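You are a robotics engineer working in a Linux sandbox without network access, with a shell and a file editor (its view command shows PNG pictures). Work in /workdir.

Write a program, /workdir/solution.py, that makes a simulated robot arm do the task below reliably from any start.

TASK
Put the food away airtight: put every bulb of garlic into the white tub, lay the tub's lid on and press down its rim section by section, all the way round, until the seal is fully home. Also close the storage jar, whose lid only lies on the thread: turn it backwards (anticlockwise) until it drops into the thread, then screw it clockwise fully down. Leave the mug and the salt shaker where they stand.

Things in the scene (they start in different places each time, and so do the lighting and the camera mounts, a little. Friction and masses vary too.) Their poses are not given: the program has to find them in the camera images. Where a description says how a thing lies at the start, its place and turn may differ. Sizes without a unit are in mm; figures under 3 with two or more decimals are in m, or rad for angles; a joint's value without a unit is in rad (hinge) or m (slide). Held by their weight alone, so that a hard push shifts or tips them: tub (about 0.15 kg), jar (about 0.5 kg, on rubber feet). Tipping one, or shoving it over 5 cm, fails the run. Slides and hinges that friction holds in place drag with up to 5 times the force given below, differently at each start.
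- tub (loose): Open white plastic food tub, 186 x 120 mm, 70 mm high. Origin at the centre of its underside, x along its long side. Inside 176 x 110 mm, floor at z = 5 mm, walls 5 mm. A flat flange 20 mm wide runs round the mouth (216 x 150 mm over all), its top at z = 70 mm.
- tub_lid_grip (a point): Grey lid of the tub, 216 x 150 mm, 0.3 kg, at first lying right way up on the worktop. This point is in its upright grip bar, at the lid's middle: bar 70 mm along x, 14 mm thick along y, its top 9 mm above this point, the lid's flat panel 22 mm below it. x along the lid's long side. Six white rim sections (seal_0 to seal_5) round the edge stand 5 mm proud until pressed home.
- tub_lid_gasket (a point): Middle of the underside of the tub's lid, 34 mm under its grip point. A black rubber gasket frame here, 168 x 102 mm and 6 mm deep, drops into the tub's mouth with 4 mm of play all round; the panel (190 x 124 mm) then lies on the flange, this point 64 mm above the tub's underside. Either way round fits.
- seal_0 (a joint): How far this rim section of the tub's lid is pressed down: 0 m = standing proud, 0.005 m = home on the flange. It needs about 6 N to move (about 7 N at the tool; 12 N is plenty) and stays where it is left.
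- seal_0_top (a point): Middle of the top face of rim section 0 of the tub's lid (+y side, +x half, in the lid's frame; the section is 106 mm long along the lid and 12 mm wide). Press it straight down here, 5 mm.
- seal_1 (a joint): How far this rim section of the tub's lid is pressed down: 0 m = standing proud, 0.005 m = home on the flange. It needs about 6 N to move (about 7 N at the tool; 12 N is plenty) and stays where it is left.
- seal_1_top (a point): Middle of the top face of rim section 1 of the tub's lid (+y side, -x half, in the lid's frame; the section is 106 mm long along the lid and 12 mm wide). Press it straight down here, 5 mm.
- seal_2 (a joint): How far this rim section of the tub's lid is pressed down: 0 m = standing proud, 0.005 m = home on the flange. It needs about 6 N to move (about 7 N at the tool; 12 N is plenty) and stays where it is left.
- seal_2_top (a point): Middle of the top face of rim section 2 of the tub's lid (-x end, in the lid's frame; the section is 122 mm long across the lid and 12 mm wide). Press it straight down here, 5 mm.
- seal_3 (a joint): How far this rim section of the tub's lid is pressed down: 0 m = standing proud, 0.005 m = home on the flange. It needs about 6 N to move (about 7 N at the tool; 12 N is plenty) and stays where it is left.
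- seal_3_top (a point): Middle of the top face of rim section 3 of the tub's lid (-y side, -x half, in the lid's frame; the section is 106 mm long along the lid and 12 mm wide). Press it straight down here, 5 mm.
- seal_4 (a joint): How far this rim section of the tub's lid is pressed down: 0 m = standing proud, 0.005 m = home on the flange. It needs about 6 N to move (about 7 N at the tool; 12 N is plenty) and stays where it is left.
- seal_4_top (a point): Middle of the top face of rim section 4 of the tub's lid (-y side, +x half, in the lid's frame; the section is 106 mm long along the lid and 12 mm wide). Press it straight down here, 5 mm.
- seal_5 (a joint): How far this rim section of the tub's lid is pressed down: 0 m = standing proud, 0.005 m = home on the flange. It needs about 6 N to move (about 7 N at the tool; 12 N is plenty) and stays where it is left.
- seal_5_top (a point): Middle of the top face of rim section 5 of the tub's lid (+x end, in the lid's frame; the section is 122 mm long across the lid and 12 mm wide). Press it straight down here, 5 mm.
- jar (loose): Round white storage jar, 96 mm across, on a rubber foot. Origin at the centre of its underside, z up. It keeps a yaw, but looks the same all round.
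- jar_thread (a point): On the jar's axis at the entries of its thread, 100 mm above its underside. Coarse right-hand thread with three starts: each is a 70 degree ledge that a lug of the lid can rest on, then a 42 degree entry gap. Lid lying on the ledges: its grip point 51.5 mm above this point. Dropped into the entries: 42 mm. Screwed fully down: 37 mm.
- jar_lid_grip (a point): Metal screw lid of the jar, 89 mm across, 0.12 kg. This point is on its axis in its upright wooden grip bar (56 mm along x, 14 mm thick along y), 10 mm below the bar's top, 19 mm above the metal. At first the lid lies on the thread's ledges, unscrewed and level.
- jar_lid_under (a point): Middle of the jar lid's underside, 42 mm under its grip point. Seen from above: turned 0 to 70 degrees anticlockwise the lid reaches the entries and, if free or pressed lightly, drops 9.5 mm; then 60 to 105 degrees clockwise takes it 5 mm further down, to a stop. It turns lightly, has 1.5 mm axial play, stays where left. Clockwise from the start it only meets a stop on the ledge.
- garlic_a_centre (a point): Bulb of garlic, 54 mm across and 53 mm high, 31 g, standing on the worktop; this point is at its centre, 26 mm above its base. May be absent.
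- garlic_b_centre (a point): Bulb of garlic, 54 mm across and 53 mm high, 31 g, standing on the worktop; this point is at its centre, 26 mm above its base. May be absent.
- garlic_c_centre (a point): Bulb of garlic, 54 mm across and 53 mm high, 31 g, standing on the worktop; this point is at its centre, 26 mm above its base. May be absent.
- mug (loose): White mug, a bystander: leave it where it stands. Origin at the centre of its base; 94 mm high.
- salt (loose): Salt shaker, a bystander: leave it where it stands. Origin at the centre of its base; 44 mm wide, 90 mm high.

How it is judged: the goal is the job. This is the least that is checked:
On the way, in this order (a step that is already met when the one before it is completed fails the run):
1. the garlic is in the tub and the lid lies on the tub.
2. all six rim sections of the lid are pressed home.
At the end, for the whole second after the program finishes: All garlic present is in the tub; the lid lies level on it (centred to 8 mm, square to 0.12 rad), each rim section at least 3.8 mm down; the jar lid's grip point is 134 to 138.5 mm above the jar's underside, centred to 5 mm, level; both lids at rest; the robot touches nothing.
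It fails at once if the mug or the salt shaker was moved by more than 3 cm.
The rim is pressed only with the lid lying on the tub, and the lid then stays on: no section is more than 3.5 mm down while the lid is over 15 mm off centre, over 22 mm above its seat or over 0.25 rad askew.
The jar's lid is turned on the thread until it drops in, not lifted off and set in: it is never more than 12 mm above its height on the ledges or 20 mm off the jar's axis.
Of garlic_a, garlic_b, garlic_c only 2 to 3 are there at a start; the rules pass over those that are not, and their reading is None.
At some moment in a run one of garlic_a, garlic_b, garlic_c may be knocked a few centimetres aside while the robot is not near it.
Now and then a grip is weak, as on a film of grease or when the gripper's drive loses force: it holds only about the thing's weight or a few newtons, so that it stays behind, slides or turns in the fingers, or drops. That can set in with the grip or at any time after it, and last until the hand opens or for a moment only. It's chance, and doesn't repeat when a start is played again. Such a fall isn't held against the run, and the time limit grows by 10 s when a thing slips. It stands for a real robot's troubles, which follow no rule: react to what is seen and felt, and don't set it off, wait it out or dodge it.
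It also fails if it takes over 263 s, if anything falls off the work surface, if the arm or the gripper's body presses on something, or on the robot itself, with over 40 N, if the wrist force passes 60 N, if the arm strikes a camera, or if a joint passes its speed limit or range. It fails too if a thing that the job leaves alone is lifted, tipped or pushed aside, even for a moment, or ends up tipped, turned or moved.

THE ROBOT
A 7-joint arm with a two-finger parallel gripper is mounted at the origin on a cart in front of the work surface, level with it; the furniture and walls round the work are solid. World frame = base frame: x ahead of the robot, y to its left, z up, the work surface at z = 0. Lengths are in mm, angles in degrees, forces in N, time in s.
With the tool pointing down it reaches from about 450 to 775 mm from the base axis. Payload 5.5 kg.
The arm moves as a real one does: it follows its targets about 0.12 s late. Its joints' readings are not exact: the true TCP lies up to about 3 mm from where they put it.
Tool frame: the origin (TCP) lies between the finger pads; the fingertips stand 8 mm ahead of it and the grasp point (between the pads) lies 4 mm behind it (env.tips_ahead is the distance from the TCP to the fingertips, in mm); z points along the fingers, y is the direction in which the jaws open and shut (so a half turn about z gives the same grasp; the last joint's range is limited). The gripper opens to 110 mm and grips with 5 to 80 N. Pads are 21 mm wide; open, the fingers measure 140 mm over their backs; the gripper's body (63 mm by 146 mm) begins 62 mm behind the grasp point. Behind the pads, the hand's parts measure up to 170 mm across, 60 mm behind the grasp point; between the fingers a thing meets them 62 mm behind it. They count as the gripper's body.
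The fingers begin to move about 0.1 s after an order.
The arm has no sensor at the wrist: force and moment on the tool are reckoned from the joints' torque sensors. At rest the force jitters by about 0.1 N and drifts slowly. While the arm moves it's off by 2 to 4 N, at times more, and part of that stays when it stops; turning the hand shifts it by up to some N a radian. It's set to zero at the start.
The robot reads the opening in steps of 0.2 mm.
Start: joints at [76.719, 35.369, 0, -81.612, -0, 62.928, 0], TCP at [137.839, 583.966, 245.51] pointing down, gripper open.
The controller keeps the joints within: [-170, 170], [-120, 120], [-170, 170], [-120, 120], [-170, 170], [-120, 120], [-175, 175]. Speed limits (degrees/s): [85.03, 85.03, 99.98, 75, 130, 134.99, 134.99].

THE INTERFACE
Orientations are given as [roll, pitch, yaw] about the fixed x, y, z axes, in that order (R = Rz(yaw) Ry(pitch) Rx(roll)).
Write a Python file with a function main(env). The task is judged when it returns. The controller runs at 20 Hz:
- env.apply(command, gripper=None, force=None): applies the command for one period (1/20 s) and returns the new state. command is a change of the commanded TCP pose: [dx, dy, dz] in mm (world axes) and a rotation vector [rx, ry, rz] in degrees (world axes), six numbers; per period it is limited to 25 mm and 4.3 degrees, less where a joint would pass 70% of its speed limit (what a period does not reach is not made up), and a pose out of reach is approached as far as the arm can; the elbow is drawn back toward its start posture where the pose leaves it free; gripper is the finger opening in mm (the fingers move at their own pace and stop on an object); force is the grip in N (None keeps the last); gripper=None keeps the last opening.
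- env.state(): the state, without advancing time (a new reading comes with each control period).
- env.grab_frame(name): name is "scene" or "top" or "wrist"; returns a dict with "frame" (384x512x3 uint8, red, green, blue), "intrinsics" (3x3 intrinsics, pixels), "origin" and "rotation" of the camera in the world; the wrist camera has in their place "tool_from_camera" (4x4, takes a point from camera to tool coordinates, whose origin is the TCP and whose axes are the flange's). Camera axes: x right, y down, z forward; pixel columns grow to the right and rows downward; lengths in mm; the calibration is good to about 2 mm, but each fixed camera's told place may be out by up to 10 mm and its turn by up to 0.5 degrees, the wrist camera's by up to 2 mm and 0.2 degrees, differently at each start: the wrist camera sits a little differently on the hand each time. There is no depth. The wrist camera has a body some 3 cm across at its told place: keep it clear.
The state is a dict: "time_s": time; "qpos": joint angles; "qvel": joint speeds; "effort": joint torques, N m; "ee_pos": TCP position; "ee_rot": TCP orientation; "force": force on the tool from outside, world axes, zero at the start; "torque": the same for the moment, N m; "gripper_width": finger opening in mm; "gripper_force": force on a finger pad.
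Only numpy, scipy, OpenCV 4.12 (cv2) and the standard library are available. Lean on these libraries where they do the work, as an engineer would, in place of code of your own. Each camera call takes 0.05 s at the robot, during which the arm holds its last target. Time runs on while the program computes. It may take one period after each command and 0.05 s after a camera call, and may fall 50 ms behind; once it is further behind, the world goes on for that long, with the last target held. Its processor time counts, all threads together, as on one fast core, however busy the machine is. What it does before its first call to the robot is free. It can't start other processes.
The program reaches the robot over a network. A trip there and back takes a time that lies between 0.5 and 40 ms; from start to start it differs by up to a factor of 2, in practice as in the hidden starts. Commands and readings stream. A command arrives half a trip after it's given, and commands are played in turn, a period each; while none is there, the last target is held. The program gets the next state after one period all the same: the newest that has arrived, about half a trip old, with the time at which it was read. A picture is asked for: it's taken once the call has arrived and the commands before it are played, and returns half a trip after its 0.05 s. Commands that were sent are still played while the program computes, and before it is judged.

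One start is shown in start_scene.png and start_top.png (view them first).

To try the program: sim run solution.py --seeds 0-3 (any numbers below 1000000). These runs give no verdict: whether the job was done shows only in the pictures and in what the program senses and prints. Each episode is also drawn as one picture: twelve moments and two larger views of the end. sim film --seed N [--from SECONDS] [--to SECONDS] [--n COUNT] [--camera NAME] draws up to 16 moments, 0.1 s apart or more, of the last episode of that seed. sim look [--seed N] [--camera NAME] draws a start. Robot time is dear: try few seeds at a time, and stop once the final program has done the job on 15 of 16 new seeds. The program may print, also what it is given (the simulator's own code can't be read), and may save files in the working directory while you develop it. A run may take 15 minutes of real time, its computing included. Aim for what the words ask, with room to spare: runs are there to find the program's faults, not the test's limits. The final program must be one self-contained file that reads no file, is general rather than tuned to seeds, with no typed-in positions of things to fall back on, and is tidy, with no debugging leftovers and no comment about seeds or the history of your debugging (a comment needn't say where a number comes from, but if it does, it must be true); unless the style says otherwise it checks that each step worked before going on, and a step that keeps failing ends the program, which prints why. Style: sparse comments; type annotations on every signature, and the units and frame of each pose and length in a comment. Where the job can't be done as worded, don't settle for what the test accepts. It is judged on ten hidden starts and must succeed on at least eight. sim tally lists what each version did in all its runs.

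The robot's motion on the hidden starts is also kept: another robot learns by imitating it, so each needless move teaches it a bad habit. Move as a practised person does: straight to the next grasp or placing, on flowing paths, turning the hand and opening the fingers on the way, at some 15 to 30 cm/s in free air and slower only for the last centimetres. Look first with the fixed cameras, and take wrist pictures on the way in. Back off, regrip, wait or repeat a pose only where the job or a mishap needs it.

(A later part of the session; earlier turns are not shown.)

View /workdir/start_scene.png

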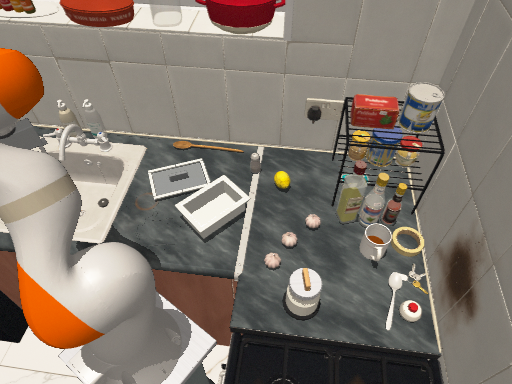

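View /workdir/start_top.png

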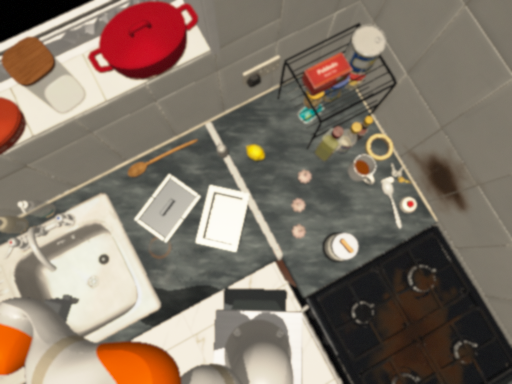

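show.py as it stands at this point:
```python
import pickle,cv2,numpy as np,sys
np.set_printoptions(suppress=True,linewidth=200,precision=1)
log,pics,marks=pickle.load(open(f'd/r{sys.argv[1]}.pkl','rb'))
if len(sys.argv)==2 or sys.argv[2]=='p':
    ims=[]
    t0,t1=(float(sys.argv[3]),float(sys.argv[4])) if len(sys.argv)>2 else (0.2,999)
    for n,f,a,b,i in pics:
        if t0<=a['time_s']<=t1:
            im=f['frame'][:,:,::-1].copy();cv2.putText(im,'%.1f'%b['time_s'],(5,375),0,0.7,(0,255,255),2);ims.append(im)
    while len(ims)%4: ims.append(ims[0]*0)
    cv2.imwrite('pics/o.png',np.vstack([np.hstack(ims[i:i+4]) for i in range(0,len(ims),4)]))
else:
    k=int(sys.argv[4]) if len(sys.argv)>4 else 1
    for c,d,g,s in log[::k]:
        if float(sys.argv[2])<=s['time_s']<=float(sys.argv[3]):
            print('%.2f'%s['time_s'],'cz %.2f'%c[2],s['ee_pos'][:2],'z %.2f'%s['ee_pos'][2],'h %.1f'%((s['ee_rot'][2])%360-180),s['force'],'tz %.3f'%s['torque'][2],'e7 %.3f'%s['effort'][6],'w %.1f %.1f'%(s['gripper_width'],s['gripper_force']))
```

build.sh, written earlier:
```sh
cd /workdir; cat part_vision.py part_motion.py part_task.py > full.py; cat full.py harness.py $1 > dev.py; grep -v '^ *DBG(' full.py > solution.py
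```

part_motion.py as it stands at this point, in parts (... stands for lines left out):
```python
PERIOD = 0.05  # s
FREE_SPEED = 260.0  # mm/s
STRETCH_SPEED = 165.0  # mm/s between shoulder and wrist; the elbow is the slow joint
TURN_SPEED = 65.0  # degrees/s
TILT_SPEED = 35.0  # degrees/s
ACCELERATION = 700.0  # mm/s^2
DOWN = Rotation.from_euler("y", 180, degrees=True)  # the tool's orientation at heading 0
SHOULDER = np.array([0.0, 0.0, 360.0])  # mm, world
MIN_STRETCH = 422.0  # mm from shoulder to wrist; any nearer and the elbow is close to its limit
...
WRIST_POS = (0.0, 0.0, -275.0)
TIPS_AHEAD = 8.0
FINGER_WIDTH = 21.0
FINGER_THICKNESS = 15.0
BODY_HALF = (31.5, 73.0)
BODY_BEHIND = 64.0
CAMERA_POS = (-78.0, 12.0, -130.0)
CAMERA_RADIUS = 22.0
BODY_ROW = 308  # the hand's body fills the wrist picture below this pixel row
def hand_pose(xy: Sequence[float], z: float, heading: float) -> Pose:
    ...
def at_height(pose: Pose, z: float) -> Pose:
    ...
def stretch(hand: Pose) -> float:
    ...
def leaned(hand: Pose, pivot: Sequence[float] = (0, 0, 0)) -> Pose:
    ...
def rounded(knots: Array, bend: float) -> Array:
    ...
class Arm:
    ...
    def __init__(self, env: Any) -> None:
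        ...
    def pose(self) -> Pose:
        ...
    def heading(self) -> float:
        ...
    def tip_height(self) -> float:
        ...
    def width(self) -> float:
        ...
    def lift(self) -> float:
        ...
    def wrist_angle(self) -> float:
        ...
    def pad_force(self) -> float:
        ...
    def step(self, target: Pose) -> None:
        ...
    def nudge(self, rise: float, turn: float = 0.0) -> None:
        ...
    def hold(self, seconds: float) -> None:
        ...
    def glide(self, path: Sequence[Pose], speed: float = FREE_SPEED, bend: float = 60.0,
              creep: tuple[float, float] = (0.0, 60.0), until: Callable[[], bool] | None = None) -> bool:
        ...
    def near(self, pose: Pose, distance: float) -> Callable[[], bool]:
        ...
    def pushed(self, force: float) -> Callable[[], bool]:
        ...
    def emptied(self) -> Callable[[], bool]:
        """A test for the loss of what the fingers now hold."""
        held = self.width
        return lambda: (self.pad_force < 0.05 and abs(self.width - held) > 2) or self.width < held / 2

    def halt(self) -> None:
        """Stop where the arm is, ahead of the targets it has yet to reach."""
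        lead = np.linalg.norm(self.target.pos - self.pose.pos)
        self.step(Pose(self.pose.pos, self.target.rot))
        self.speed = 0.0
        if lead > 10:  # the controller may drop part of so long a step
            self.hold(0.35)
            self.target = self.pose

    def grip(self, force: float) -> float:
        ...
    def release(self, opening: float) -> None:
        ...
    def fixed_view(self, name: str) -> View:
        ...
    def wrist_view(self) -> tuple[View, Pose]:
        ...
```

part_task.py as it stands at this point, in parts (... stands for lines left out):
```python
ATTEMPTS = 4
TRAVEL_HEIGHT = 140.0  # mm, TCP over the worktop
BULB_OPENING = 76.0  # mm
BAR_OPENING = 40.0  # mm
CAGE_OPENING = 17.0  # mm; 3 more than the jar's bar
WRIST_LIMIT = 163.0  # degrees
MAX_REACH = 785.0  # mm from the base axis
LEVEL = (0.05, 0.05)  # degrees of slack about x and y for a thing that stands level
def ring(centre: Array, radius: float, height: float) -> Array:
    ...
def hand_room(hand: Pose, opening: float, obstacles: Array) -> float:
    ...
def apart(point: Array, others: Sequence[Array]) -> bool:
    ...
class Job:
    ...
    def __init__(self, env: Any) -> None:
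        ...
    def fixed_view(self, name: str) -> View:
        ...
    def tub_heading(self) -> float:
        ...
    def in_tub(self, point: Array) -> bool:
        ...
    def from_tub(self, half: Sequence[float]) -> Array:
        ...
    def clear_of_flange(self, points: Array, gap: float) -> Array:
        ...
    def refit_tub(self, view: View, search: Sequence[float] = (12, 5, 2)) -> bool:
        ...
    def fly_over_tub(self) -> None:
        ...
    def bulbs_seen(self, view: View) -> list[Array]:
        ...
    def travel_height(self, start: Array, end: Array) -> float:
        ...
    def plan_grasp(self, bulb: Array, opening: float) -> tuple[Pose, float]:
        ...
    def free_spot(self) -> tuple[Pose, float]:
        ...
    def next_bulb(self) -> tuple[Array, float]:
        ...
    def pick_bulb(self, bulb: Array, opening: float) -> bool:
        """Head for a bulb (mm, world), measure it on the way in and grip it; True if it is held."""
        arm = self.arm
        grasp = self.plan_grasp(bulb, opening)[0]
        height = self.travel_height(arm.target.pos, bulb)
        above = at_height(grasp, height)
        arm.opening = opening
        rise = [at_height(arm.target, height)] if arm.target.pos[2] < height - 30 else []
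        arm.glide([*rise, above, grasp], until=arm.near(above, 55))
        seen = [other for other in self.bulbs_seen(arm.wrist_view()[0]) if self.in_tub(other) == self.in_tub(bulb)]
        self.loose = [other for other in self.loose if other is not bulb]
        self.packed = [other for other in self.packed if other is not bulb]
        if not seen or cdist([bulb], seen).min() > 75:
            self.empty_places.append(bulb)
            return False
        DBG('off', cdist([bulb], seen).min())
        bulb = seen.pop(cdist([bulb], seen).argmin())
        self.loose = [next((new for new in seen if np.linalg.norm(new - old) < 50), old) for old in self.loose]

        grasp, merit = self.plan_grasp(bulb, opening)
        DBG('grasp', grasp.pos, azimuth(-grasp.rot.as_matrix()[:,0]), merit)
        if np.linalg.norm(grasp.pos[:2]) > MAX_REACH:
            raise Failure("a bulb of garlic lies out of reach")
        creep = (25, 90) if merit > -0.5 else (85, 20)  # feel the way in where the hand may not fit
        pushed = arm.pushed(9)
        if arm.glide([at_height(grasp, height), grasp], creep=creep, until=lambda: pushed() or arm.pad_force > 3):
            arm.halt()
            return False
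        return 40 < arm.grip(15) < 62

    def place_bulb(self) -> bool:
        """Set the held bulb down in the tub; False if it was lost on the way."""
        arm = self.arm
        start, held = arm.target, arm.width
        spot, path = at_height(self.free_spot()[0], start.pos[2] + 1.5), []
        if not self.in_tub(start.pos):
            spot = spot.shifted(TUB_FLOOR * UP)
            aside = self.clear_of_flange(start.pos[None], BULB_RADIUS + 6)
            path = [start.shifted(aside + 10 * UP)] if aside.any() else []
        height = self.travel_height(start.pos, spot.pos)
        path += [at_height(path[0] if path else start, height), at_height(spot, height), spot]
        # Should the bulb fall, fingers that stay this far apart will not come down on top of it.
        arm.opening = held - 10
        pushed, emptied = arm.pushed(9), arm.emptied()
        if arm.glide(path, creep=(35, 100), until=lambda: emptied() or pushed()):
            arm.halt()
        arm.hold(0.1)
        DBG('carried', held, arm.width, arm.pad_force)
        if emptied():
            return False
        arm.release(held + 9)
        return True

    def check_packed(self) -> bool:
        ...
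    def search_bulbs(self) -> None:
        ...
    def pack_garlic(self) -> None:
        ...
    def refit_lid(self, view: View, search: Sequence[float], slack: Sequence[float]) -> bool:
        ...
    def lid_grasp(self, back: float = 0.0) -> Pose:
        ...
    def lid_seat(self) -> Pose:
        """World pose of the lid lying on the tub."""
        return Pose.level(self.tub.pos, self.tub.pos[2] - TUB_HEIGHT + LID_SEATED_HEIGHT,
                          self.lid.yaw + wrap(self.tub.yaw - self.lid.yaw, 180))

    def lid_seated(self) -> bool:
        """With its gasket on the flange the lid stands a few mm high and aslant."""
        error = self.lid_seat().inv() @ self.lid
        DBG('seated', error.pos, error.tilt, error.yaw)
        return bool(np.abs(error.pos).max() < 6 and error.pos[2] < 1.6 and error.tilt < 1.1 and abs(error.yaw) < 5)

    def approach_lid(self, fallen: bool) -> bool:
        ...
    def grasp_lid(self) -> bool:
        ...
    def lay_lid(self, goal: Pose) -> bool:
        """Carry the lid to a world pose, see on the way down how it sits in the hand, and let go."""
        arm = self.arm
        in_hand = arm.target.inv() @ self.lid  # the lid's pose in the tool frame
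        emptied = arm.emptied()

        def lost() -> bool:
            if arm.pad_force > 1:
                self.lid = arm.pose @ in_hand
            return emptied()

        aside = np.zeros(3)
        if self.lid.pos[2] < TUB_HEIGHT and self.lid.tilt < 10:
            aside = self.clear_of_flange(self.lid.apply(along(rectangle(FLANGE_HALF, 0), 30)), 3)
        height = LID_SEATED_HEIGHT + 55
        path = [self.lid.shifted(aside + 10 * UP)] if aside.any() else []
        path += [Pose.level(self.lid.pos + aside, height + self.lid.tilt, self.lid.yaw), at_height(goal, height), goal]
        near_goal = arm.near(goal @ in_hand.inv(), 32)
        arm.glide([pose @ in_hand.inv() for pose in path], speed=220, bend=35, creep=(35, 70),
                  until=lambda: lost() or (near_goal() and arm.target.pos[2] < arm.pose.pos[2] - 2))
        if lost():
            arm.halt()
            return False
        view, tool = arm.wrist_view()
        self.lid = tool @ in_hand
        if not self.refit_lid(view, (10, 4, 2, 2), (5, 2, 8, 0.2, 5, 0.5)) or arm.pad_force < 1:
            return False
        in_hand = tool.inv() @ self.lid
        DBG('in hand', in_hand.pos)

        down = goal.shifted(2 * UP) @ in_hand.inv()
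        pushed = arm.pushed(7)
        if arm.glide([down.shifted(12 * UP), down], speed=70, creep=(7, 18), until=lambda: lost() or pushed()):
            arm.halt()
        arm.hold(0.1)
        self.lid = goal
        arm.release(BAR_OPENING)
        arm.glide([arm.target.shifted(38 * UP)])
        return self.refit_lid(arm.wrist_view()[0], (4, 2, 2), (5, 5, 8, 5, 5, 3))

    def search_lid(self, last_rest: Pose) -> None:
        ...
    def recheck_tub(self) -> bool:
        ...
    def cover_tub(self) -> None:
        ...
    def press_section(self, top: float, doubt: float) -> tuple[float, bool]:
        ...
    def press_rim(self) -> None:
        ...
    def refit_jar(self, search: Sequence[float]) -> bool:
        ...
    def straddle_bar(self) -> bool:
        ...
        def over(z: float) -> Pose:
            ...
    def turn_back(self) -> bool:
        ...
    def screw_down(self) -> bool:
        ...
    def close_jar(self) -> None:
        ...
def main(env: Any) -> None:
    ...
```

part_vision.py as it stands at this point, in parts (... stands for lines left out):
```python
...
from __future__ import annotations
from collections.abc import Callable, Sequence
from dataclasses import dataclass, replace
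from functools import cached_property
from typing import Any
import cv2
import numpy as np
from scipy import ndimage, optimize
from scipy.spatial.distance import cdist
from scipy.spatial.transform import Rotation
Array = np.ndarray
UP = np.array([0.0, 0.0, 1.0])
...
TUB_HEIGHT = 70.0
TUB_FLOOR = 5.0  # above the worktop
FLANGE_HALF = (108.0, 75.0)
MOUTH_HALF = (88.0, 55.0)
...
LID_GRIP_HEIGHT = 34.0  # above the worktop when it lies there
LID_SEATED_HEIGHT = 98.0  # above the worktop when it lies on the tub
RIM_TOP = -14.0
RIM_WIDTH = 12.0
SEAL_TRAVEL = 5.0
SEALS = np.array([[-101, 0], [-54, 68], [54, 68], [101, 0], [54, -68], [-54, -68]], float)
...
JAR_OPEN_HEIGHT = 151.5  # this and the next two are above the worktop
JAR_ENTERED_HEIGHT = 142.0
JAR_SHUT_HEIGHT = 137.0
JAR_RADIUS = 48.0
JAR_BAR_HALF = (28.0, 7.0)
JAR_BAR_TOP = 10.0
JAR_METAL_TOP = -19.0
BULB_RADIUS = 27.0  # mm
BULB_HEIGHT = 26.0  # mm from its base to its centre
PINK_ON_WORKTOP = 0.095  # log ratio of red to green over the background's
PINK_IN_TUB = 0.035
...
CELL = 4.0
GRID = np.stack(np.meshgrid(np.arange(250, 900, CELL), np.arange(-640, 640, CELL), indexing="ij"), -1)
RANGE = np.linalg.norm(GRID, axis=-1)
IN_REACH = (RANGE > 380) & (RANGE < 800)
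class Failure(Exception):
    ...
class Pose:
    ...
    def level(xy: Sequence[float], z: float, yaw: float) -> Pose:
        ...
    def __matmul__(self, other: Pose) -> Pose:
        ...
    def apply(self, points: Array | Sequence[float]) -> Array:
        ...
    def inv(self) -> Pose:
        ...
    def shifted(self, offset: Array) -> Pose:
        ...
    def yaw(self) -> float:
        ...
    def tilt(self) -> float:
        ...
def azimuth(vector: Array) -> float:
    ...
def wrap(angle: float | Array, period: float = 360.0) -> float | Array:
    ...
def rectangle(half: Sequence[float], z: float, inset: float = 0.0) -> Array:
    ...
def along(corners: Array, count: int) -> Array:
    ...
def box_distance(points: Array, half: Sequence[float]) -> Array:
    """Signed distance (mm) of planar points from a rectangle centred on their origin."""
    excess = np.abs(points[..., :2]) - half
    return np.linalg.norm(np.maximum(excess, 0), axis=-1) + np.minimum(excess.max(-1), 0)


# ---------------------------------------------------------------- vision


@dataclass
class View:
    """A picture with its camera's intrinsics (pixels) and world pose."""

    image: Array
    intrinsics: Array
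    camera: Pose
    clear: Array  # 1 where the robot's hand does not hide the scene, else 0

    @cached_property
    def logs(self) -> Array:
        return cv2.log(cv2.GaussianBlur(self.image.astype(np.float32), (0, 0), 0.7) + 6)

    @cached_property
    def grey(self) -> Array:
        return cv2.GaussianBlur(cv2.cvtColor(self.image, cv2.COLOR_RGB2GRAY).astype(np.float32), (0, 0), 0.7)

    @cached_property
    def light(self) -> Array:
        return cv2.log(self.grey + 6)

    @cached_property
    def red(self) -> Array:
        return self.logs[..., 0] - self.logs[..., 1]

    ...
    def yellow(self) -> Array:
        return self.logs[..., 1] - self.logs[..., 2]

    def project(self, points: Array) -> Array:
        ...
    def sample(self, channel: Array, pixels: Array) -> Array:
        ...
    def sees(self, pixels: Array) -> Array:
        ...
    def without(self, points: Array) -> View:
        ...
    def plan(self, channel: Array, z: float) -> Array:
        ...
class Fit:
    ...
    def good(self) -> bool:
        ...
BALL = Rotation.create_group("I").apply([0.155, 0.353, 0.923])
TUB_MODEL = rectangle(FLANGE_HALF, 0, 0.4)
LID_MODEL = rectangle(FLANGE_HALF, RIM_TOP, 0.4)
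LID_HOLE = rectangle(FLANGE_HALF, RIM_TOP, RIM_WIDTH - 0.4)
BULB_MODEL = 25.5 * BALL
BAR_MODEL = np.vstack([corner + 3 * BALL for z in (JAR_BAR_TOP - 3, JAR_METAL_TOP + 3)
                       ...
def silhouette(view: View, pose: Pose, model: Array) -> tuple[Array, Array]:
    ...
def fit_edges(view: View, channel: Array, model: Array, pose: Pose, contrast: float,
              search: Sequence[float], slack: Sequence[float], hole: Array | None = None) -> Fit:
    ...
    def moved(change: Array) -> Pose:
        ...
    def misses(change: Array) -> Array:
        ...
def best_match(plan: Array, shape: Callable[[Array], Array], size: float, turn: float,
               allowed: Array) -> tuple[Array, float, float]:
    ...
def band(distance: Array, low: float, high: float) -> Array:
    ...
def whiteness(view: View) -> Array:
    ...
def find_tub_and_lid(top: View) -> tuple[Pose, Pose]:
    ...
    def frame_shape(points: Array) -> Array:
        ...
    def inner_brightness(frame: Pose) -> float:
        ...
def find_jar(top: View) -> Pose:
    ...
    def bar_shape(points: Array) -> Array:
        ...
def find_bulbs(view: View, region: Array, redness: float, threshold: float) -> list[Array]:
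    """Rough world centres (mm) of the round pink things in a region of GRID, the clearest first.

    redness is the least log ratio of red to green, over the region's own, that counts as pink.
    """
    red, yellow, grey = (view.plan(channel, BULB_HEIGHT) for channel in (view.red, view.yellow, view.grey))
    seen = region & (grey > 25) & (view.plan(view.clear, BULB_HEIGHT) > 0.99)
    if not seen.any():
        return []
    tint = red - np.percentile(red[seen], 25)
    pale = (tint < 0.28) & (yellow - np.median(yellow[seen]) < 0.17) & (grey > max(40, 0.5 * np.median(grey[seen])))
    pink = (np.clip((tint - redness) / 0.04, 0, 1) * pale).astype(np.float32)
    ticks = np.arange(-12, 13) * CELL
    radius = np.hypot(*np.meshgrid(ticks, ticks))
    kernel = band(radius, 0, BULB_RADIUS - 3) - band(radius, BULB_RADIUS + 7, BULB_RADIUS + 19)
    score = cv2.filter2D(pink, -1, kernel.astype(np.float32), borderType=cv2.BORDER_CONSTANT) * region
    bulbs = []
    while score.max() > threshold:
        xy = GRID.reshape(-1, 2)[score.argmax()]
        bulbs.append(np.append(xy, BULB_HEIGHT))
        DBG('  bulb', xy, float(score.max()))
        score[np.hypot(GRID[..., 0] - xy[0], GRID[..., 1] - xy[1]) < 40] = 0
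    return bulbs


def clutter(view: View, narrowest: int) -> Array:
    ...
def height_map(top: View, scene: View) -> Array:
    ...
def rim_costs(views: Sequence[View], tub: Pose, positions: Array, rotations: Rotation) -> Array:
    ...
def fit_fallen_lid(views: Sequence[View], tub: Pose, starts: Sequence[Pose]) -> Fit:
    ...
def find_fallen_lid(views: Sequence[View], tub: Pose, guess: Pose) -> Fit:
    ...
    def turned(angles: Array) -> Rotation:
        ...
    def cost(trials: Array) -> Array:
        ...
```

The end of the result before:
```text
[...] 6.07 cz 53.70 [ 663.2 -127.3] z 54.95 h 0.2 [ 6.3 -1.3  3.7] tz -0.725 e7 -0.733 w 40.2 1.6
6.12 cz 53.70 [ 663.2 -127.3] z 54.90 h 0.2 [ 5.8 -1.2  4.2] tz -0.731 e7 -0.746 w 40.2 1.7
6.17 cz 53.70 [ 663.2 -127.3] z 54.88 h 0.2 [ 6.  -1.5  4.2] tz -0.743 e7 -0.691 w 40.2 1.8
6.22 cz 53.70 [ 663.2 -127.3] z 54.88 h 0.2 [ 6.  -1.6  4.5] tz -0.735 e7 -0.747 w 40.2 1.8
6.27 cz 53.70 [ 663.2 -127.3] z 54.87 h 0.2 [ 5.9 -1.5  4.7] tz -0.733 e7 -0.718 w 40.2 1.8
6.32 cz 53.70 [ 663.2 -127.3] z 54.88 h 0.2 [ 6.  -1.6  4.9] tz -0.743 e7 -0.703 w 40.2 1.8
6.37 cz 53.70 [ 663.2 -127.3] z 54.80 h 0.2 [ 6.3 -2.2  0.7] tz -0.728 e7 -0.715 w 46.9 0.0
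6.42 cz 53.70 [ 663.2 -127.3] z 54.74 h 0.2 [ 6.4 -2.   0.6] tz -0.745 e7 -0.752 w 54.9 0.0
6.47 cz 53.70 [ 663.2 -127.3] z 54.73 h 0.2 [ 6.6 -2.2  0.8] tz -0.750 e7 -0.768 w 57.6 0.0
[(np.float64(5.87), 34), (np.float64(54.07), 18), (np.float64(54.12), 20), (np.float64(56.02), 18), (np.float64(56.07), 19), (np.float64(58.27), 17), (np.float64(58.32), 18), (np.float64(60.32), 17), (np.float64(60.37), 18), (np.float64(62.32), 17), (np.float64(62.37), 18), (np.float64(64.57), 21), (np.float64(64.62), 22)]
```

```bash
cd /workdir; python3 - <<'E'
def rep(f,pairs):
    s=open(f).read()
    for a,b in pairs:
        assert s.count(a)==1,(f,a,s.count(a))
        s=s.replace(a,b)
    open(f,'w').write(s)
rep('part_motion.py',[('''        """Stop where the arm is, ahead of the targets it has yet to reach."""
        lead = np.linalg.norm(self.target.pos - self.pose.pos)
        self.step(Pose(self.pose.pos, self.target.rot))
        self.speed = 0.0
''','''        """Stop, and go no lower than the arm already is, whatever targets it has yet to reach."""
        lead = max(self.pose.pos[2] - self.target.pos[2], 0)
        self.nudge(lead)
'''),
("or self.width < held / 2","or self.width < held - 7")])
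rep('part_task.py',[('''        return Pose.level(self.tub.pos, self.tub.pos[2] - TUB_HEIGHT + LID_SEATED_HEIGHT,
                          self.lid.yaw + wrap(self.tub.yaw - self.lid.yaw, 180))
''','''        return Pose.level(self.tub.pos, LID_SEATED_HEIGHT, self.lid.yaw + wrap(self.tub.yaw - self.lid.yaw, 180))
'''),
('''"""With its gasket on the flange the lid stands a few mm high and aslant."""''','''"""With an edge of its gasket on the flange, the lid's middle stands about 3 mm high."""'''),
("error.pos[2] < 1.6 and error.tilt < 1.1","error.pos[2] < 1.7 and error.tilt < 4")])
E
sh build.sh; sim run dev.py --seeds 19,20,23,24 | grep -v "  bulb"
```

```text
seed 19: ran (41.88 s, 0.23 s of it while the program computed)
  peaks (forces smoothed over 0.04 s; joint_speed as a share of its limit): {'wrist_N': 18.63, 'joint_speed': 0.57}
  printed:
    2.60 tub [610.43 222.03  71.92] -10.14 0.87
    4.17 off 0.94
    4.17 grasp [ 535.31 -161.76   24.  ] -10.14 1.0
    8.43 carried 51.55 51.55 15.0
    9.33 tub [611.2  221.35  72.51] -10.62 0.88
    9.33 packed 0 [41.67  2.24]
    10.55 off 1.29
    10.55 grasp [ 665.86 -132.64   24.01] -10.62 1.0
    14.72 carried 52.03 52.03 15.0
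    15.62 tub [610.29 222.24  72.21] -10.62 0.91
    15.62 packed 0 [-40.37   1.77] [ 12.18 -18.84]
    16.23 lid [486.54 398.57  38.43] 4.06 0.0 0.81
    19.30 lid [605.62 228.18 132.92] -10.26 0.41 0.91
    19.30 in hand [ 1.66  1.17 -1.  ]
    20.92 lid [610.13 221.78  98.  ] -10.64 0.89 0.93
    20.92 seated [-0.07 -0.48 -0.  ] 0.89 -0.02
    20.92 seated [-0.07 -0.48 -0.  ] 0.89 -0.02
    23.28 press 83.99 79.03 4.96 6.11 8.51 0.0
    25.38 press 84.43 79.21 5.22 6.11 7.73 0.01
    27.68 press 84.79 79.49 5.3 6.11 7.65 0.02
    29.78 press 84.76 79.54 5.22 6.11 7.8 0.02
    31.98 press 84.54 79.31 5.23 6.11 8.27 0.01
    34.28 press 84.28 79.03 5.25 6.11 8.04 0.0
    36.23 jar [ 386.98 -255.87  123.92] -100.07 1.0
    36.90 jar [ 392.5  -255.63  140.14] -99.95 1.0
    37.62 straddle False 129.83
    39.47 screw 89.5 3 3.07 133.41
    40.32 jar [ 391.85 -257.25  135.82] -179.55 1.0
    Done: the garlic is sealed in the tub and the jar is shut.
    log 3399_368
seed 20: ran (48.79 s, 0.23 s of it while the program computed)
  peaks (forces smoothed over 0.04 s; joint_speed as a share of its limit): {'wrist_N': 18.78, 'joint_speed': 0.55}
  printed:
    2.55 tub [476.52 126.    70.5 ] 0.17 0.99
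    3.87 off 4.19
    3.87 grasp [ 663.22 -127.28   24.  ] 0.17 1.0
    5.73 carried 50.09 40.17 0.0
    A bulb is not where it should be; looking for it.
    6.83 search 0 [] [array([ 548.96, -126.  ,   26.  ]), array([ 654.88, -108.96,   26.  ])]
    7.50 off 0.5
    7.50 grasp [ 548.79 -126.47   24.  ] 0.17 1.0
    9.41 carried 51.06 41.14 0.0
    A bulb is not where it should be; looking for it.
    10.51 search 0 [] [array([ 653.74, -110.08,   26.  ]), array([ 547.33, -116.07,   26.  ])]
    11.07 off 0.95
    11.07 grasp [ 654.57 -109.61   24.  ] 0.17 1.0
    14.84 carried 52.03 52.03 15.0
    15.74 tub [477.1  126.84  70.3 ] -0.02 1.0
    15.74 packed 0 [42.58  0.05]
    16.55 off 1.69
    16.55 grasp [ 546.45 -114.07   24.01] -0.02 1.0
    20.32 carried 50.09 50.09 15.0
    21.22 tub [476.78 126.07  69.94] 0.16 0.98
    21.22 packed 0 [-40.2    1.57] [41.31  0.81]
    22.38 lid [445.98 372.97  34.34] -85.37 0.0 0.98
    26.04 lid [475.52 130.87 136.8 ] -1.57 0.3 0.87
    26.04 in hand [ 0.67  0.02 -5.72]
    27.76 lid [476.28 125.33  97.95] 0.17 1.21 0.93
    27.76 seated [-0.5  -0.75 -0.05] 1.21 0.01
    27.76 seated [-0.5  -0.75 -0.05] 1.21 0.01
    30.42 press 83.68 78.2 5.48 6.12 8.95 8.0
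    32.42 press 83.94 78.75 5.19 6.11 8.84 0.0
    34.67 press 84.22 79.03 5.19 6.11 7.68 0.0
    36.77 press 84.46 79.11 5.35 6.11 7.88 0.01
    38.82 press 84.12 78.94 5.19 6.11 8.21 0.0
    41.12 press 83.79 78.64 5.15 6.11 8.86 0.0
    42.97 jar [ 534.86 -323.54  142.67] 71.66 1.0
    43.43 jar [ 534.79 -323.87  142.49] 71.04 1.0
    44.29 straddle False 129.33
    46.39 screw 99.5 3 3.0 -13.3
    47.24 jar [ 534.1  -323.26  138.43] -18.23 1.0
    Done: the garlic is sealed in the tub and the jar is shut.
    log 3630_502
seed 23: ran (47.66 s, 0.4 s of it while the program computed)
  peaks (forces smoothed over 0.04 s; joint_speed as a share of its limit): {'wrist_N': 19.32, 'joint_speed': 0.52}
  printed:
    2.81 tub [597.53 186.35  72.15] -9.35 1.0
    A bulb is not where it should be; looking for it.
    4.74 search 0 [] [array([ 666.54, -170.9 ,   26.  ]), array([ 532.35, -123.8 ,   26.  ])]
    5.01 off 0.34
    5.01 grasp [ 532.27 -123.47   24.  ] -9.35 1.0
    9.02 carried 50.58 50.58 15.0
    9.92 tub [598.2  186.79  71.68] -9.31 0.88
    9.92 packed 0 [42.83 -0.49]
    11.18 off 2.8
    11.18 grasp [ 669.33 -170.12   24.  ] 0.69 0.32
    15.40 carried 50.34 50.34 15.0
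    16.30 tub [597.76 186.57  72.09] -9.31 0.98
    16.30 packed 0 [-40.14   0.81] [40.89 -0.56]
    17.02 lid [520.87 404.23  35.39] -6.88 0.0 1.0
    The tub's lid is not where it should be; looking for it.
    19.73 fallen [520.53 404.7   35.27] -6.88 0.0 0.99
    19.73 seated [-111.5   202.78  -62.73] 0.0 2.43
    20.05 confirm [520.31 404.75  36.03] -6.87 0.27 0.99
    23.31 lid [596.34 190.82 135.57] -9.33 0.12 0.85
    23.31 in hand [-0.09  0.18 -5.38]
    24.97 lid [597.43 186.36  99.32] -9.31 0.26 0.9
    24.97 seated [-0.29 -0.26  1.32] 0.26 0.0
    24.97 seated [-0.29 -0.26  1.32] 0.26 0.0
    27.48 press 83.98 78.95 5.03 6.11 9.01 0.0
    29.63 press 84.31 79.13 5.18 6.0 8.19 0.01
    31.93 press 84.66 79.42 5.24 6.11 8.06 0.01
    34.18 press 84.89 79.47 5.42 6.11 8.07 0.01
    36.43 press 84.53 79.27 5.26 6.0 7.71 0.0
    38.73 press 84.19 78.98 5.21 6.11 7.72 0.0
    40.73 jar [ 492.11 -324.25  156.37] 58.01 1.0
    41.25 jar [ 491.9  -325.47  154.21] 57.92 1.0
    42.52 straddle True 133.89
    43.32 back 13.5
    45.27 screw 93.5 3 3.98 -22.12
    46.12 jar [ 491.27 -324.95  139.05] -11.83 1.0
    Done: the garlic is sealed in the tub and the jar is shut.
    log 3392_418
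seed 24: ran (44.68 s, 0.26 s of it while the program computed)
  peaks (forces smoothed over 0.04 s; joint_speed as a share of its limit): {'wrist_N': 19.24, 'joint_speed': 0.63}
  printed:
    2.83 tub [481.82  30.78  69.81] -0.24 1.0
    3.59 off 6.31
    3.59 grasp [ 426.59 -142.82   24.  ] -0.24 1.0
    7.11 carried 52.03 52.03 15.0
    8.01 tub [482.67  29.99  69.47] -0.13 1.0
    8.01 packed 0 [56.71  2.79]
    8.53 off 9.85
    8.53 grasp [ 645.69 -116.72   24.  ] -0.13 1.0
    12.64 carried 51.3 51.3 15.0
    13.54 tub [482.79  29.83  68.89] -0.17 1.0
    13.54 packed 0 [-54.98   2.46] [53.54  2.87]
    14.25 off 2.69
    14.25 grasp [ 552.47 -135.43   24.  ] -0.17 0.95
    17.66 carried 50.82 50.82 15.0
    18.56 tub [482.57  30.22  69.5 ] -0.15 1.0
    18.56 packed 0 [-54.31   2.45] [55.56  3.22] [1.93 2.17]
    19.82 lid [508.27 389.41  33.42] -37.32 0.0 0.98
    23.64 lid [482.15  36.   134.86] -0.53 0.2 0.91
    23.64 in hand [ 0.73  1.77 -5.32]
    25.31 lid [482.44  30.17  96.29] -0.15 0.5 0.93
    25.31 seated [-0.13 -0.05 -1.71] 0.5 0.0
    25.31 seated [-0.13 -0.05 -1.71] 0.5 0.0
    27.68 press 83.27 78.06 5.2 6.12 8.5 11.01
    29.48 press 83.59 78.68 4.91 6.11 8.3 0.0
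    31.62 press 83.95 78.94 5.01 6.0 8.51 0.0
    33.58 press 84.28 79.11 5.17 6.11 7.65 0.01
    35.48 press 84.04 78.99 5.05 6.11 8.16 0.0
    37.73 press 83.74 78.67 5.07 6.11 9.13 0.0
    39.23 jar [ 488.14 -336.13  143.72] 77.03 0.99
    39.68 jar [ 488.35 -338.29  141.71] 76.37 1.0
    40.39 straddle False 129.7
    42.29 screw 91.5 3 3.36 -29.67
    43.14 jar [ 489.56 -336.81  137.1 ] -4.99 1.0
    Done: the garlic is sealed in the tub and the jar is shut.
    log 3531_467
seed 19 drawn, picture: /workdir/pics/film_70_19.png
seed 20 drawn, picture: /workdir/pics/film_70_20.png
seed 23 drawn, picture: /workdir/pics/film_70_23.png
seed 24 drawn, picture: /workdir/pics/film_70_24.png
4 run
```

```bash
cd /workdir; python3 show.py 3392_418 p 0 5.2
```

View /workdir/pics/o.png

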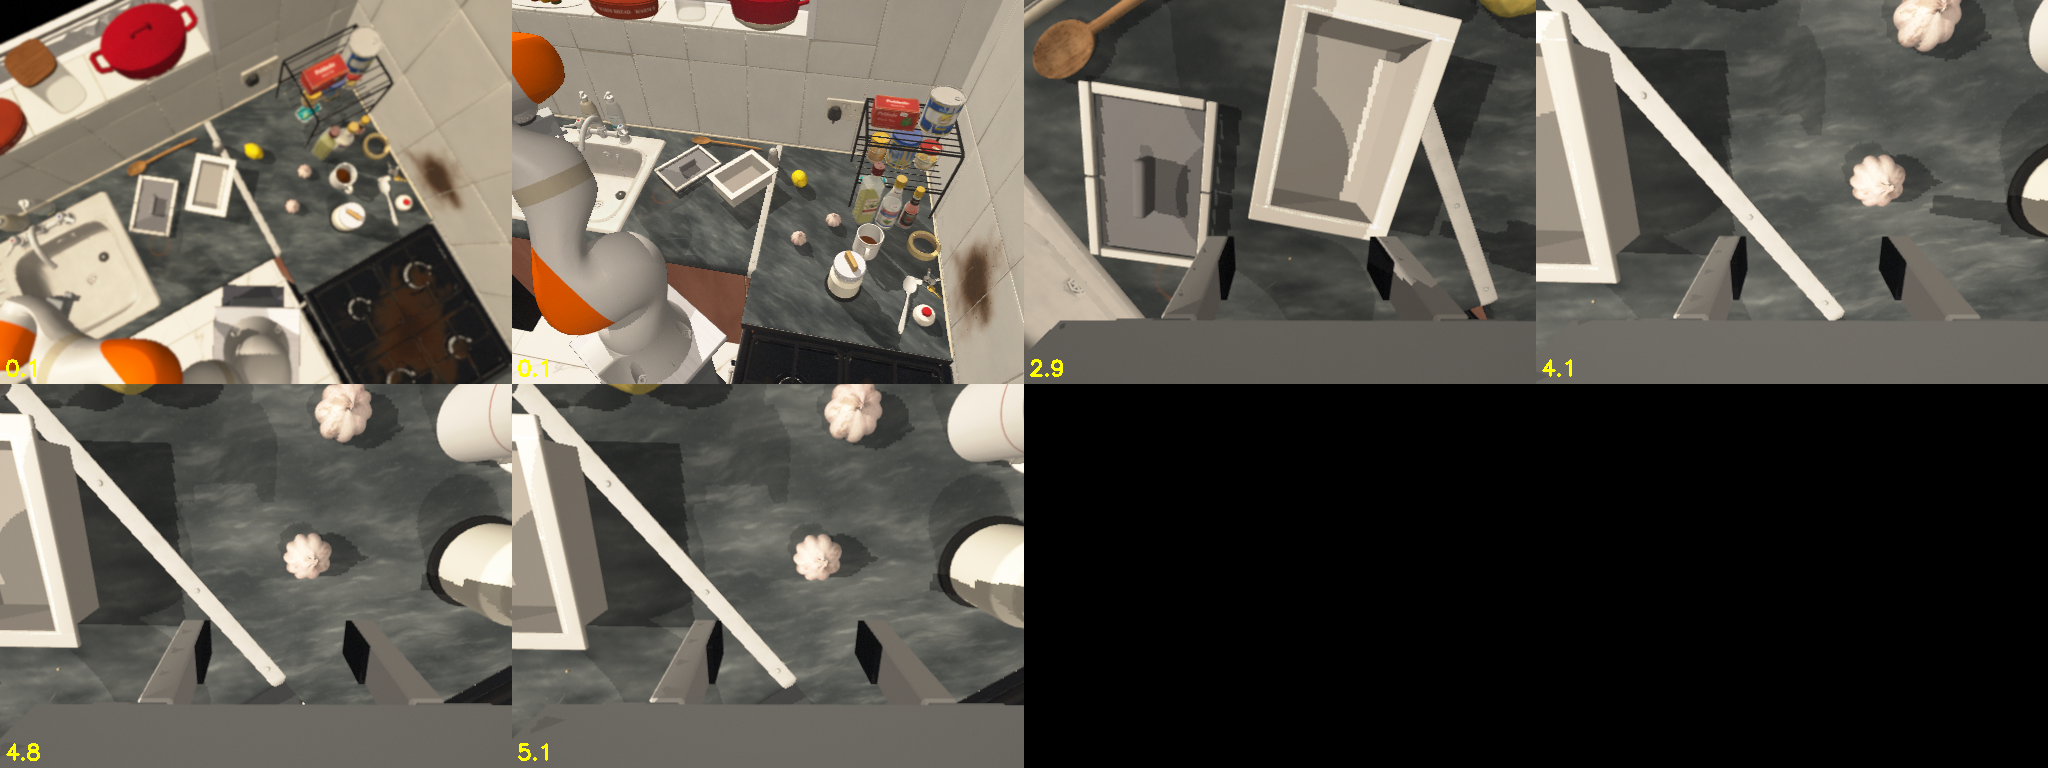

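```bash
cd /workdir; cat > t19.py <<'E'
exec(open('t5.py').read())
import full
L=[]
full.DBG=lambda *a:L.append(a)
p=load('3392_418')[1]
j=Job.__new__(Job); j.tub=Pose.level((598,186.5),70,-9.3)
ims=[]
for t in (4.1,4.8,5.1,11.2,16.3):
    v=at(p,t); L.clear(); find_bulbs(v,IN_REACH,PINK_ON_WORKTOP,.1); print(t,[(a[1],round(a[2],2)) for a in L]); L.clear(); j.bulbs_seen(v); print(L)
    ims.append(np.vstack([v.image[...,::-1],cv2.applyColorMap(np.clip((v.red+.1)*255/.4,0,255).astype(np.uint8),cv2.COLORMAP_JET)]))
v=at(p,4.1); print(v.image[165:200:5,325:360:5].reshape(-1,3).T); print(v.image[120,140],v.image[100,40],v.image[200,250])
cv2.imwrite('pics/o.png',np.hstack(ims[:2]+ims[3:]))
E
python3 t19.py
```

View /workdir/pics/o.png

```text
4.1 [(array([ 662., -176.]), 0.47), (array([ 530., -128.]), 0.39)]
[('  bulb', array([ 662., -176.]), 0.47396120429039), ('  bulb', array([ 662., -176.,   26.]), array([ 665.89, -169.6 ,   26.  ]), 0.6753246753246753)]
4.8 [(array([ 666., -176.]), 0.58), (array([ 530., -128.]), 0.48)]
[('  bulb', array([ 666., -176.]), 0.5833157896995544), ('  bulb', array([ 530., -128.]), 0.4813510775566101), ('  bulb', array([ 666., -176.,   26.]), array([ 666.54, -170.9 ,   26.  ]), 0.6057692307692307), ('  bulb', array([ 530., -128.,   26.]), array([ 532.35, -123.8 ,   26.  ]), 0.6416666666666667)]
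5.1 [(array([ 666., -176.]), 0.58), (array([ 530., -128.]), 0.48)]
[('  bulb', array([ 666., -176.]), 0.5821875333786011), ('  bulb', array([ 530., -128.]), 0.4822096824645996), ('  bulb', array([ 666., -176.,   26.]), array([ 666.61, -170.79,   26.  ]), 0.6213592233009708), ('  bulb', array([ 530., -128.,   26.]), array([ 532.27, -123.47,   26.  ]), 0.6083333333333333)]
11.2 [(array([ 670., -176.]), 0.48)]
[('  bulb', array([ 670., -176.]), 0.48482728004455566), ('  bulb', array([ 670., -176.,   26.]), array([ 669.33, -170.12,   26.  ]), 0.6083333333333333)]
16.3 [(array([554., 192.]), 0.99), (array([638., 180.]), 0.99)]
[('  bulb', array([554., 196.]), 0.9637849926948547), ('  bulb', array([638., 180.]), 0.9428367614746094), ('  bulb', array([554., 196.,  26.]), array([558.28, 193.86,  31.  ]), 0.7333333333333333), ('  bulb', array([638., 180.,  26.]), array([638.03, 179.39,  31.  ]), 0.5083333333333333)]
[[221 248 253 248 234 243 216 251 250 254 253 247 247 226 254 254 254 254 253 246 224 253 254 254 254 251 246 220 255 254 255 251 249 244 233 249 253 253 254 252 243 240 254 253 253 249 245 214 167]
 [192 232 244 231 211 225 189 238 236 249 244 232 231 202 245 251 246 247 244 230 201 241 249 247 247 236 230 192 250 249 250 234 228 221 213 229 240 241 249 236 219 215 244 242 241 229 224 178 138]
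 [171 214 229 214 188 203 168 222 220 237 230 213 212 180 232 240 233 234 229 210 178 226 238 235 233 221 210 170 240 238 239 213 204 197 187 205 224 225 238 221 197 188 230 226 226 213 203 154 117]]
[239 231 217] [246 239 223] [85 86 81]
```

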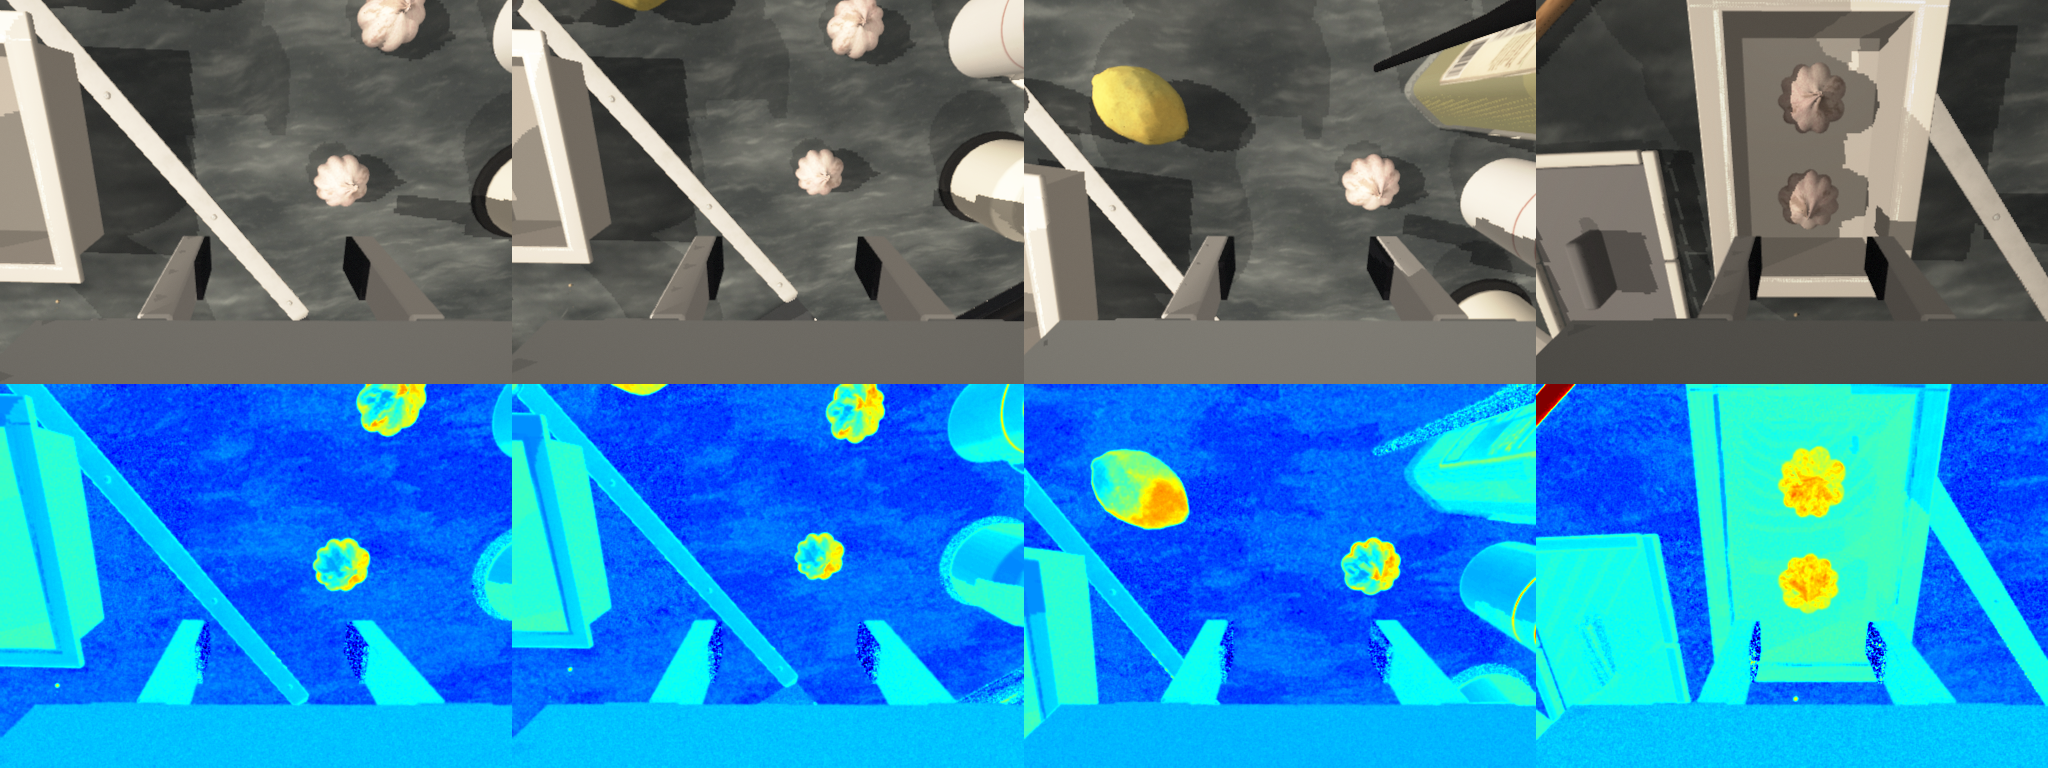

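```bash
cd /workdir; python3 - <<'E'
def rep(f,pairs):
    s=open(f).read()
    for a,b in pairs:
        assert s.count(a)==1,(f,a,s.count(a))
        s=s.replace(a,b)
    open(f,'w').write(s)
rep('part_vision.py',[('''    @cached_property
    def logs(self) -> Array:
        return cv2.log(cv2.GaussianBlur(self.image.astype(np.float32), (0, 0), 0.7) + 6)

''','''    @cached_property
    def colours(self) -> Array:
        return cv2.GaussianBlur(self.image.astype(np.float32), (0, 0), 0.7)

'''),
('''        return self.logs[..., 0] - self.logs[..., 1]
''','''        """Log ratio of red to green, with the highlights that the camera flattens stretched out again."""
        shown = self.colours[..., :2]
        lit = np.minimum(shown, 204) + 51 * np.arctanh(np.clip((shown - 204) / 51, 0, 0.96))
        return cv2.log((lit[..., 0] + 6) / (lit[..., 1] + 6))
'''),
('''        return self.logs[..., 1] - self.logs[..., 2]
''','''        return cv2.log((self.colours[..., 1] + 6) / (self.colours[..., 2] + 6))
'''),
('''    ticks = np.arange(-12, 13) * CELL
    radius = np.hypot(*np.meshgrid(ticks, ticks))
''','''    filled = cv2.morphologyEx(pink, cv2.MORPH_CLOSE, cv2.getStructuringElement(cv2.MORPH_ELLIPSE, (9, 9)))
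    pink = np.where(grey > 240, filled, pink)  # glare has no colour of its own
    ticks = np.arange(-12, 13) * CELL
    radius = np.hypot(*np.meshgrid(ticks, ticks))
''')])
rep('part_task.py',[('''        return Pose.level(self.tub.pos, LID_SEATED_HEIGHT, self.lid.yaw + wrap(self.tub.yaw - self.lid.yaw, 180))
''','''        yaw = self.lid.yaw + wrap(self.tub.yaw - self.lid.yaw, 180)
        return Pose.level(self.tub.pos, LID_SEATED_HEIGHT - self.height_error, yaw)
'''),
('''"""World pose of the lid lying on the tub."""''','''"""World pose of the lid lying on the tub, as the wrist camera would see it."""'''),
('''        arm = self.arm
        back = np.clip(0.8''','''        arm = self.arm
        if self.lid.pos[2] < LID_GRIP_HEIGHT + 5:
            self.lid = Pose.level(self.lid.pos, LID_GRIP_HEIGHT, self.lid.yaw)
        back = np.clip(0.8'''),
('''        self.lid = tool @ in_hand
        if not self.refit_lid(view, (10, 4, 2, 2), (5, 2, 8, 0.2, 5, 0.5)) or arm.pad_force < 1:
            return False
        in_hand = tool.inv() @ self.lid
''','''        self.lid = expected = tool @ in_hand
        if not self.refit_lid(view, (10, 4, 2, 2), (5, 2, 8, 0.2, 5, 0.5)) or arm.pad_force < 1:
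            return False
        # The lid can only have slid down, so any rise is the camera's error.
        self.height_error = np.clip(expected.pos[2] - self.lid.pos[2], -2, self.height_error)
        in_hand = tool.inv() @ self.lid
'''),
("        DBG('in hand', in_hand.pos)","        DBG('in hand', in_hand.pos, self.height_error)")])
E
sh build.sh; cat > t20.py <<'E'
exec(open('t5.py').read())
import glob,full
L=[]
full.DBG=lambda *a:L.append(a)
def sc(v,reg,r):
    L.clear(); find_bulbs(v,reg,r,.2); return [(a[1],a[2]) for a in L]
for f in sorted(glob.glob('d/r3*.pkl')):
    k=f[3:-4]; p=load(k)[1]; top=at(p,0,'top')
    s=sc(top,IN_REACH,PINK_ON_WORKTOP); T,_=find_tub_and_lid(top)
    v=view(p[2]); T=fit_edges(top,top.grey,TUB_MODEL,T,8,(35,14,6),(30,30,.1,*LEVEL,5)).pose; T=fit_edges(v,v.grey,TUB_MODEL,T,4,(30,12,4,2),(20,20,1,*LEVEL,5)).pose
    j=Job.__new__(Job); j.tub=T; ins=j.from_tub(MOUTH_HALF)<0; out=[]
    for q in p[3:]:
        if q[0]=='wrist' and q[3]['time_s']<20 and q[3]['gripper_width']>50:
            v=view(q); out.append('/'.join('%.0f'%(100*x[1]) for x in sc(v,ins,PINK_IN_TUB))+':'+'/'.join('%.0f'%(100*x[1]) for x in sc(v,IN_REACH&~ins,PINK_ON_WORKTOP)))
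    print(k,'top',[round(x[1],2) for x in s],' '.join(out[:8]))
E
python3 t20.py; python3 t19.py | head -8
```

```text
3274_387 top [1.0, 1.0, 1.0, 0.31, 0.21] 44:100/100/98 62:98 90:100 98/76:92 97:100 74/73/71:
3285_313 top [1.0, 1.0, 0.38, 0.3] :100 99: :98 100/100:23
3316_421 top [1.0, 1.0, 1.0, 0.4, 0.29] :100/97 99:97/96 100:99/98 100/100: 100/96:98 85/83/69:23 84/83/69:23
3317_482 top [1.0, 0.93, 0.33, 0.24, 0.24, 0.23] 
3321_430 top [1.0, 1.0, 1.0, 0.33] :99/99 :100/100/94 :100/100/94 90: :96/93 92/88:52 92/87:67
3329_437 top [0.96, 0.96, 0.92] :95/83/39
3330_411 top [1.0, 1.0, 1.0, 0.36, 0.22, 0.2] :98/46/34
3354_364 top [1.0, 1.0, 1.0, 0.27, 0.23] :99/99 99:100/100 91:99/75 98/98: 100/97:100/29 97/89/84: 97/87/84:
3386_276 top [0.93, 0.91, 0.22] :98/31 51/48/43/34/31/23:90 69/41/40/38:99 80/50/30/27/26:
3389_259 top [1.0, 1.0, 1.0, 0.28, 0.22] :
3392_418 top [1.0, 1.0, 0.47, 0.28] :99/81 :98/97 :98/96 89: :100 96/94:
3399_368 top [1.0, 1.0, 0.25, 0.23] :100/98 100: 32:98 91/88:
3440_371 top [1.0, 1.0, 1.0, 0.36, 0.32] 
3458_376 top [1.0, 0.99, 0.27, 0.23] :98/82/23
3513_532 top [1.0, 1.0, 0.46, 0.26, 0.21] :98/72 99: 97:99 99/93:
3531_467 top [0.91, 0.87, 0.87, 0.27, 0.2] :98/80 79:98/89 :87/81 81/74:77 69/44:95 95/75/71:
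3545_534 top [1.0, 1.0, 0.3, 0.21] :100/46
3566_310 top [1.0, 1.0, 0.99, 0.29, 0.26] :100/99/32 96:98/79 99:99 98:99 94:97 35:99 33:99
3572_442 top [1.0, 1.0, 1.0, 0.3, 0.22] 26/25/25:99/95
3588_370 top [1.0, 1.0, 0.38, 0.34] :100/100
3630_502 top [1.0, 1.0, 0.37, 0.29, 0.25] :99/97 :98/97 :98/96 :96/96 :97/96 100: 99:99
4.1 [(array([ 530., -124.]), 0.99), (array([ 662., -168.]), 0.81)]
[('  bulb', array([ 530., -124.]), 0.9915081262588501), ('  bulb', array([ 662., -168.]), 0.8107604384422302), ('  bulb', array([ 530., -124.,   26.]), array([ 532.5 , -123.17,   26.  ]), 0.6), ('  bulb', array([ 662., -168.,   26.]), array([ 665.82, -169.58,   26.  ]), 0.6835443037974683)]
4.8 [(array([ 534., -124.]), 0.98), (array([ 670., -172.]), 0.96)]
[('  bulb', array([ 534., -124.]), 0.9830579161643982), ('  bulb', array([ 670., -172.]), 0.9654690623283386), ('  bulb', array([ 534., -124.,   26.]), array([ 532.23, -123.64,   26.  ]), 0.6166666666666667), ('  bulb', array([ 670., -172.,   26.]), array([ 666.52, -170.72,   26.  ]), 0.5943396226415094)]
5.1 [(array([ 530., -124.]), 0.98), (array([ 670., -172.]), 0.95)]
[('  bulb', array([ 530., -124.]), 0.9820537567138672), ('  bulb', array([ 670., -172.]), 0.9550674557685852), ('  bulb', array([ 530., -124.,   26.]), array([ 532.2 , -123.44,   26.  ]), 0.6), ('  bulb', array([ 670., -172.,   26.]), array([ 666.58, -170.65,   26.  ]), 0.6)]
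11.2 [(array([ 670., -168.]), 1.0), (array([ 754., -260.]), 0.18)]
[('  bulb', array([ 670., -168.]), 0.9957549571990967), ('  bulb', array([ 670., -168.,   26.]), array([ 669.29, -170.11,   26.  ]), 0.6)]
```

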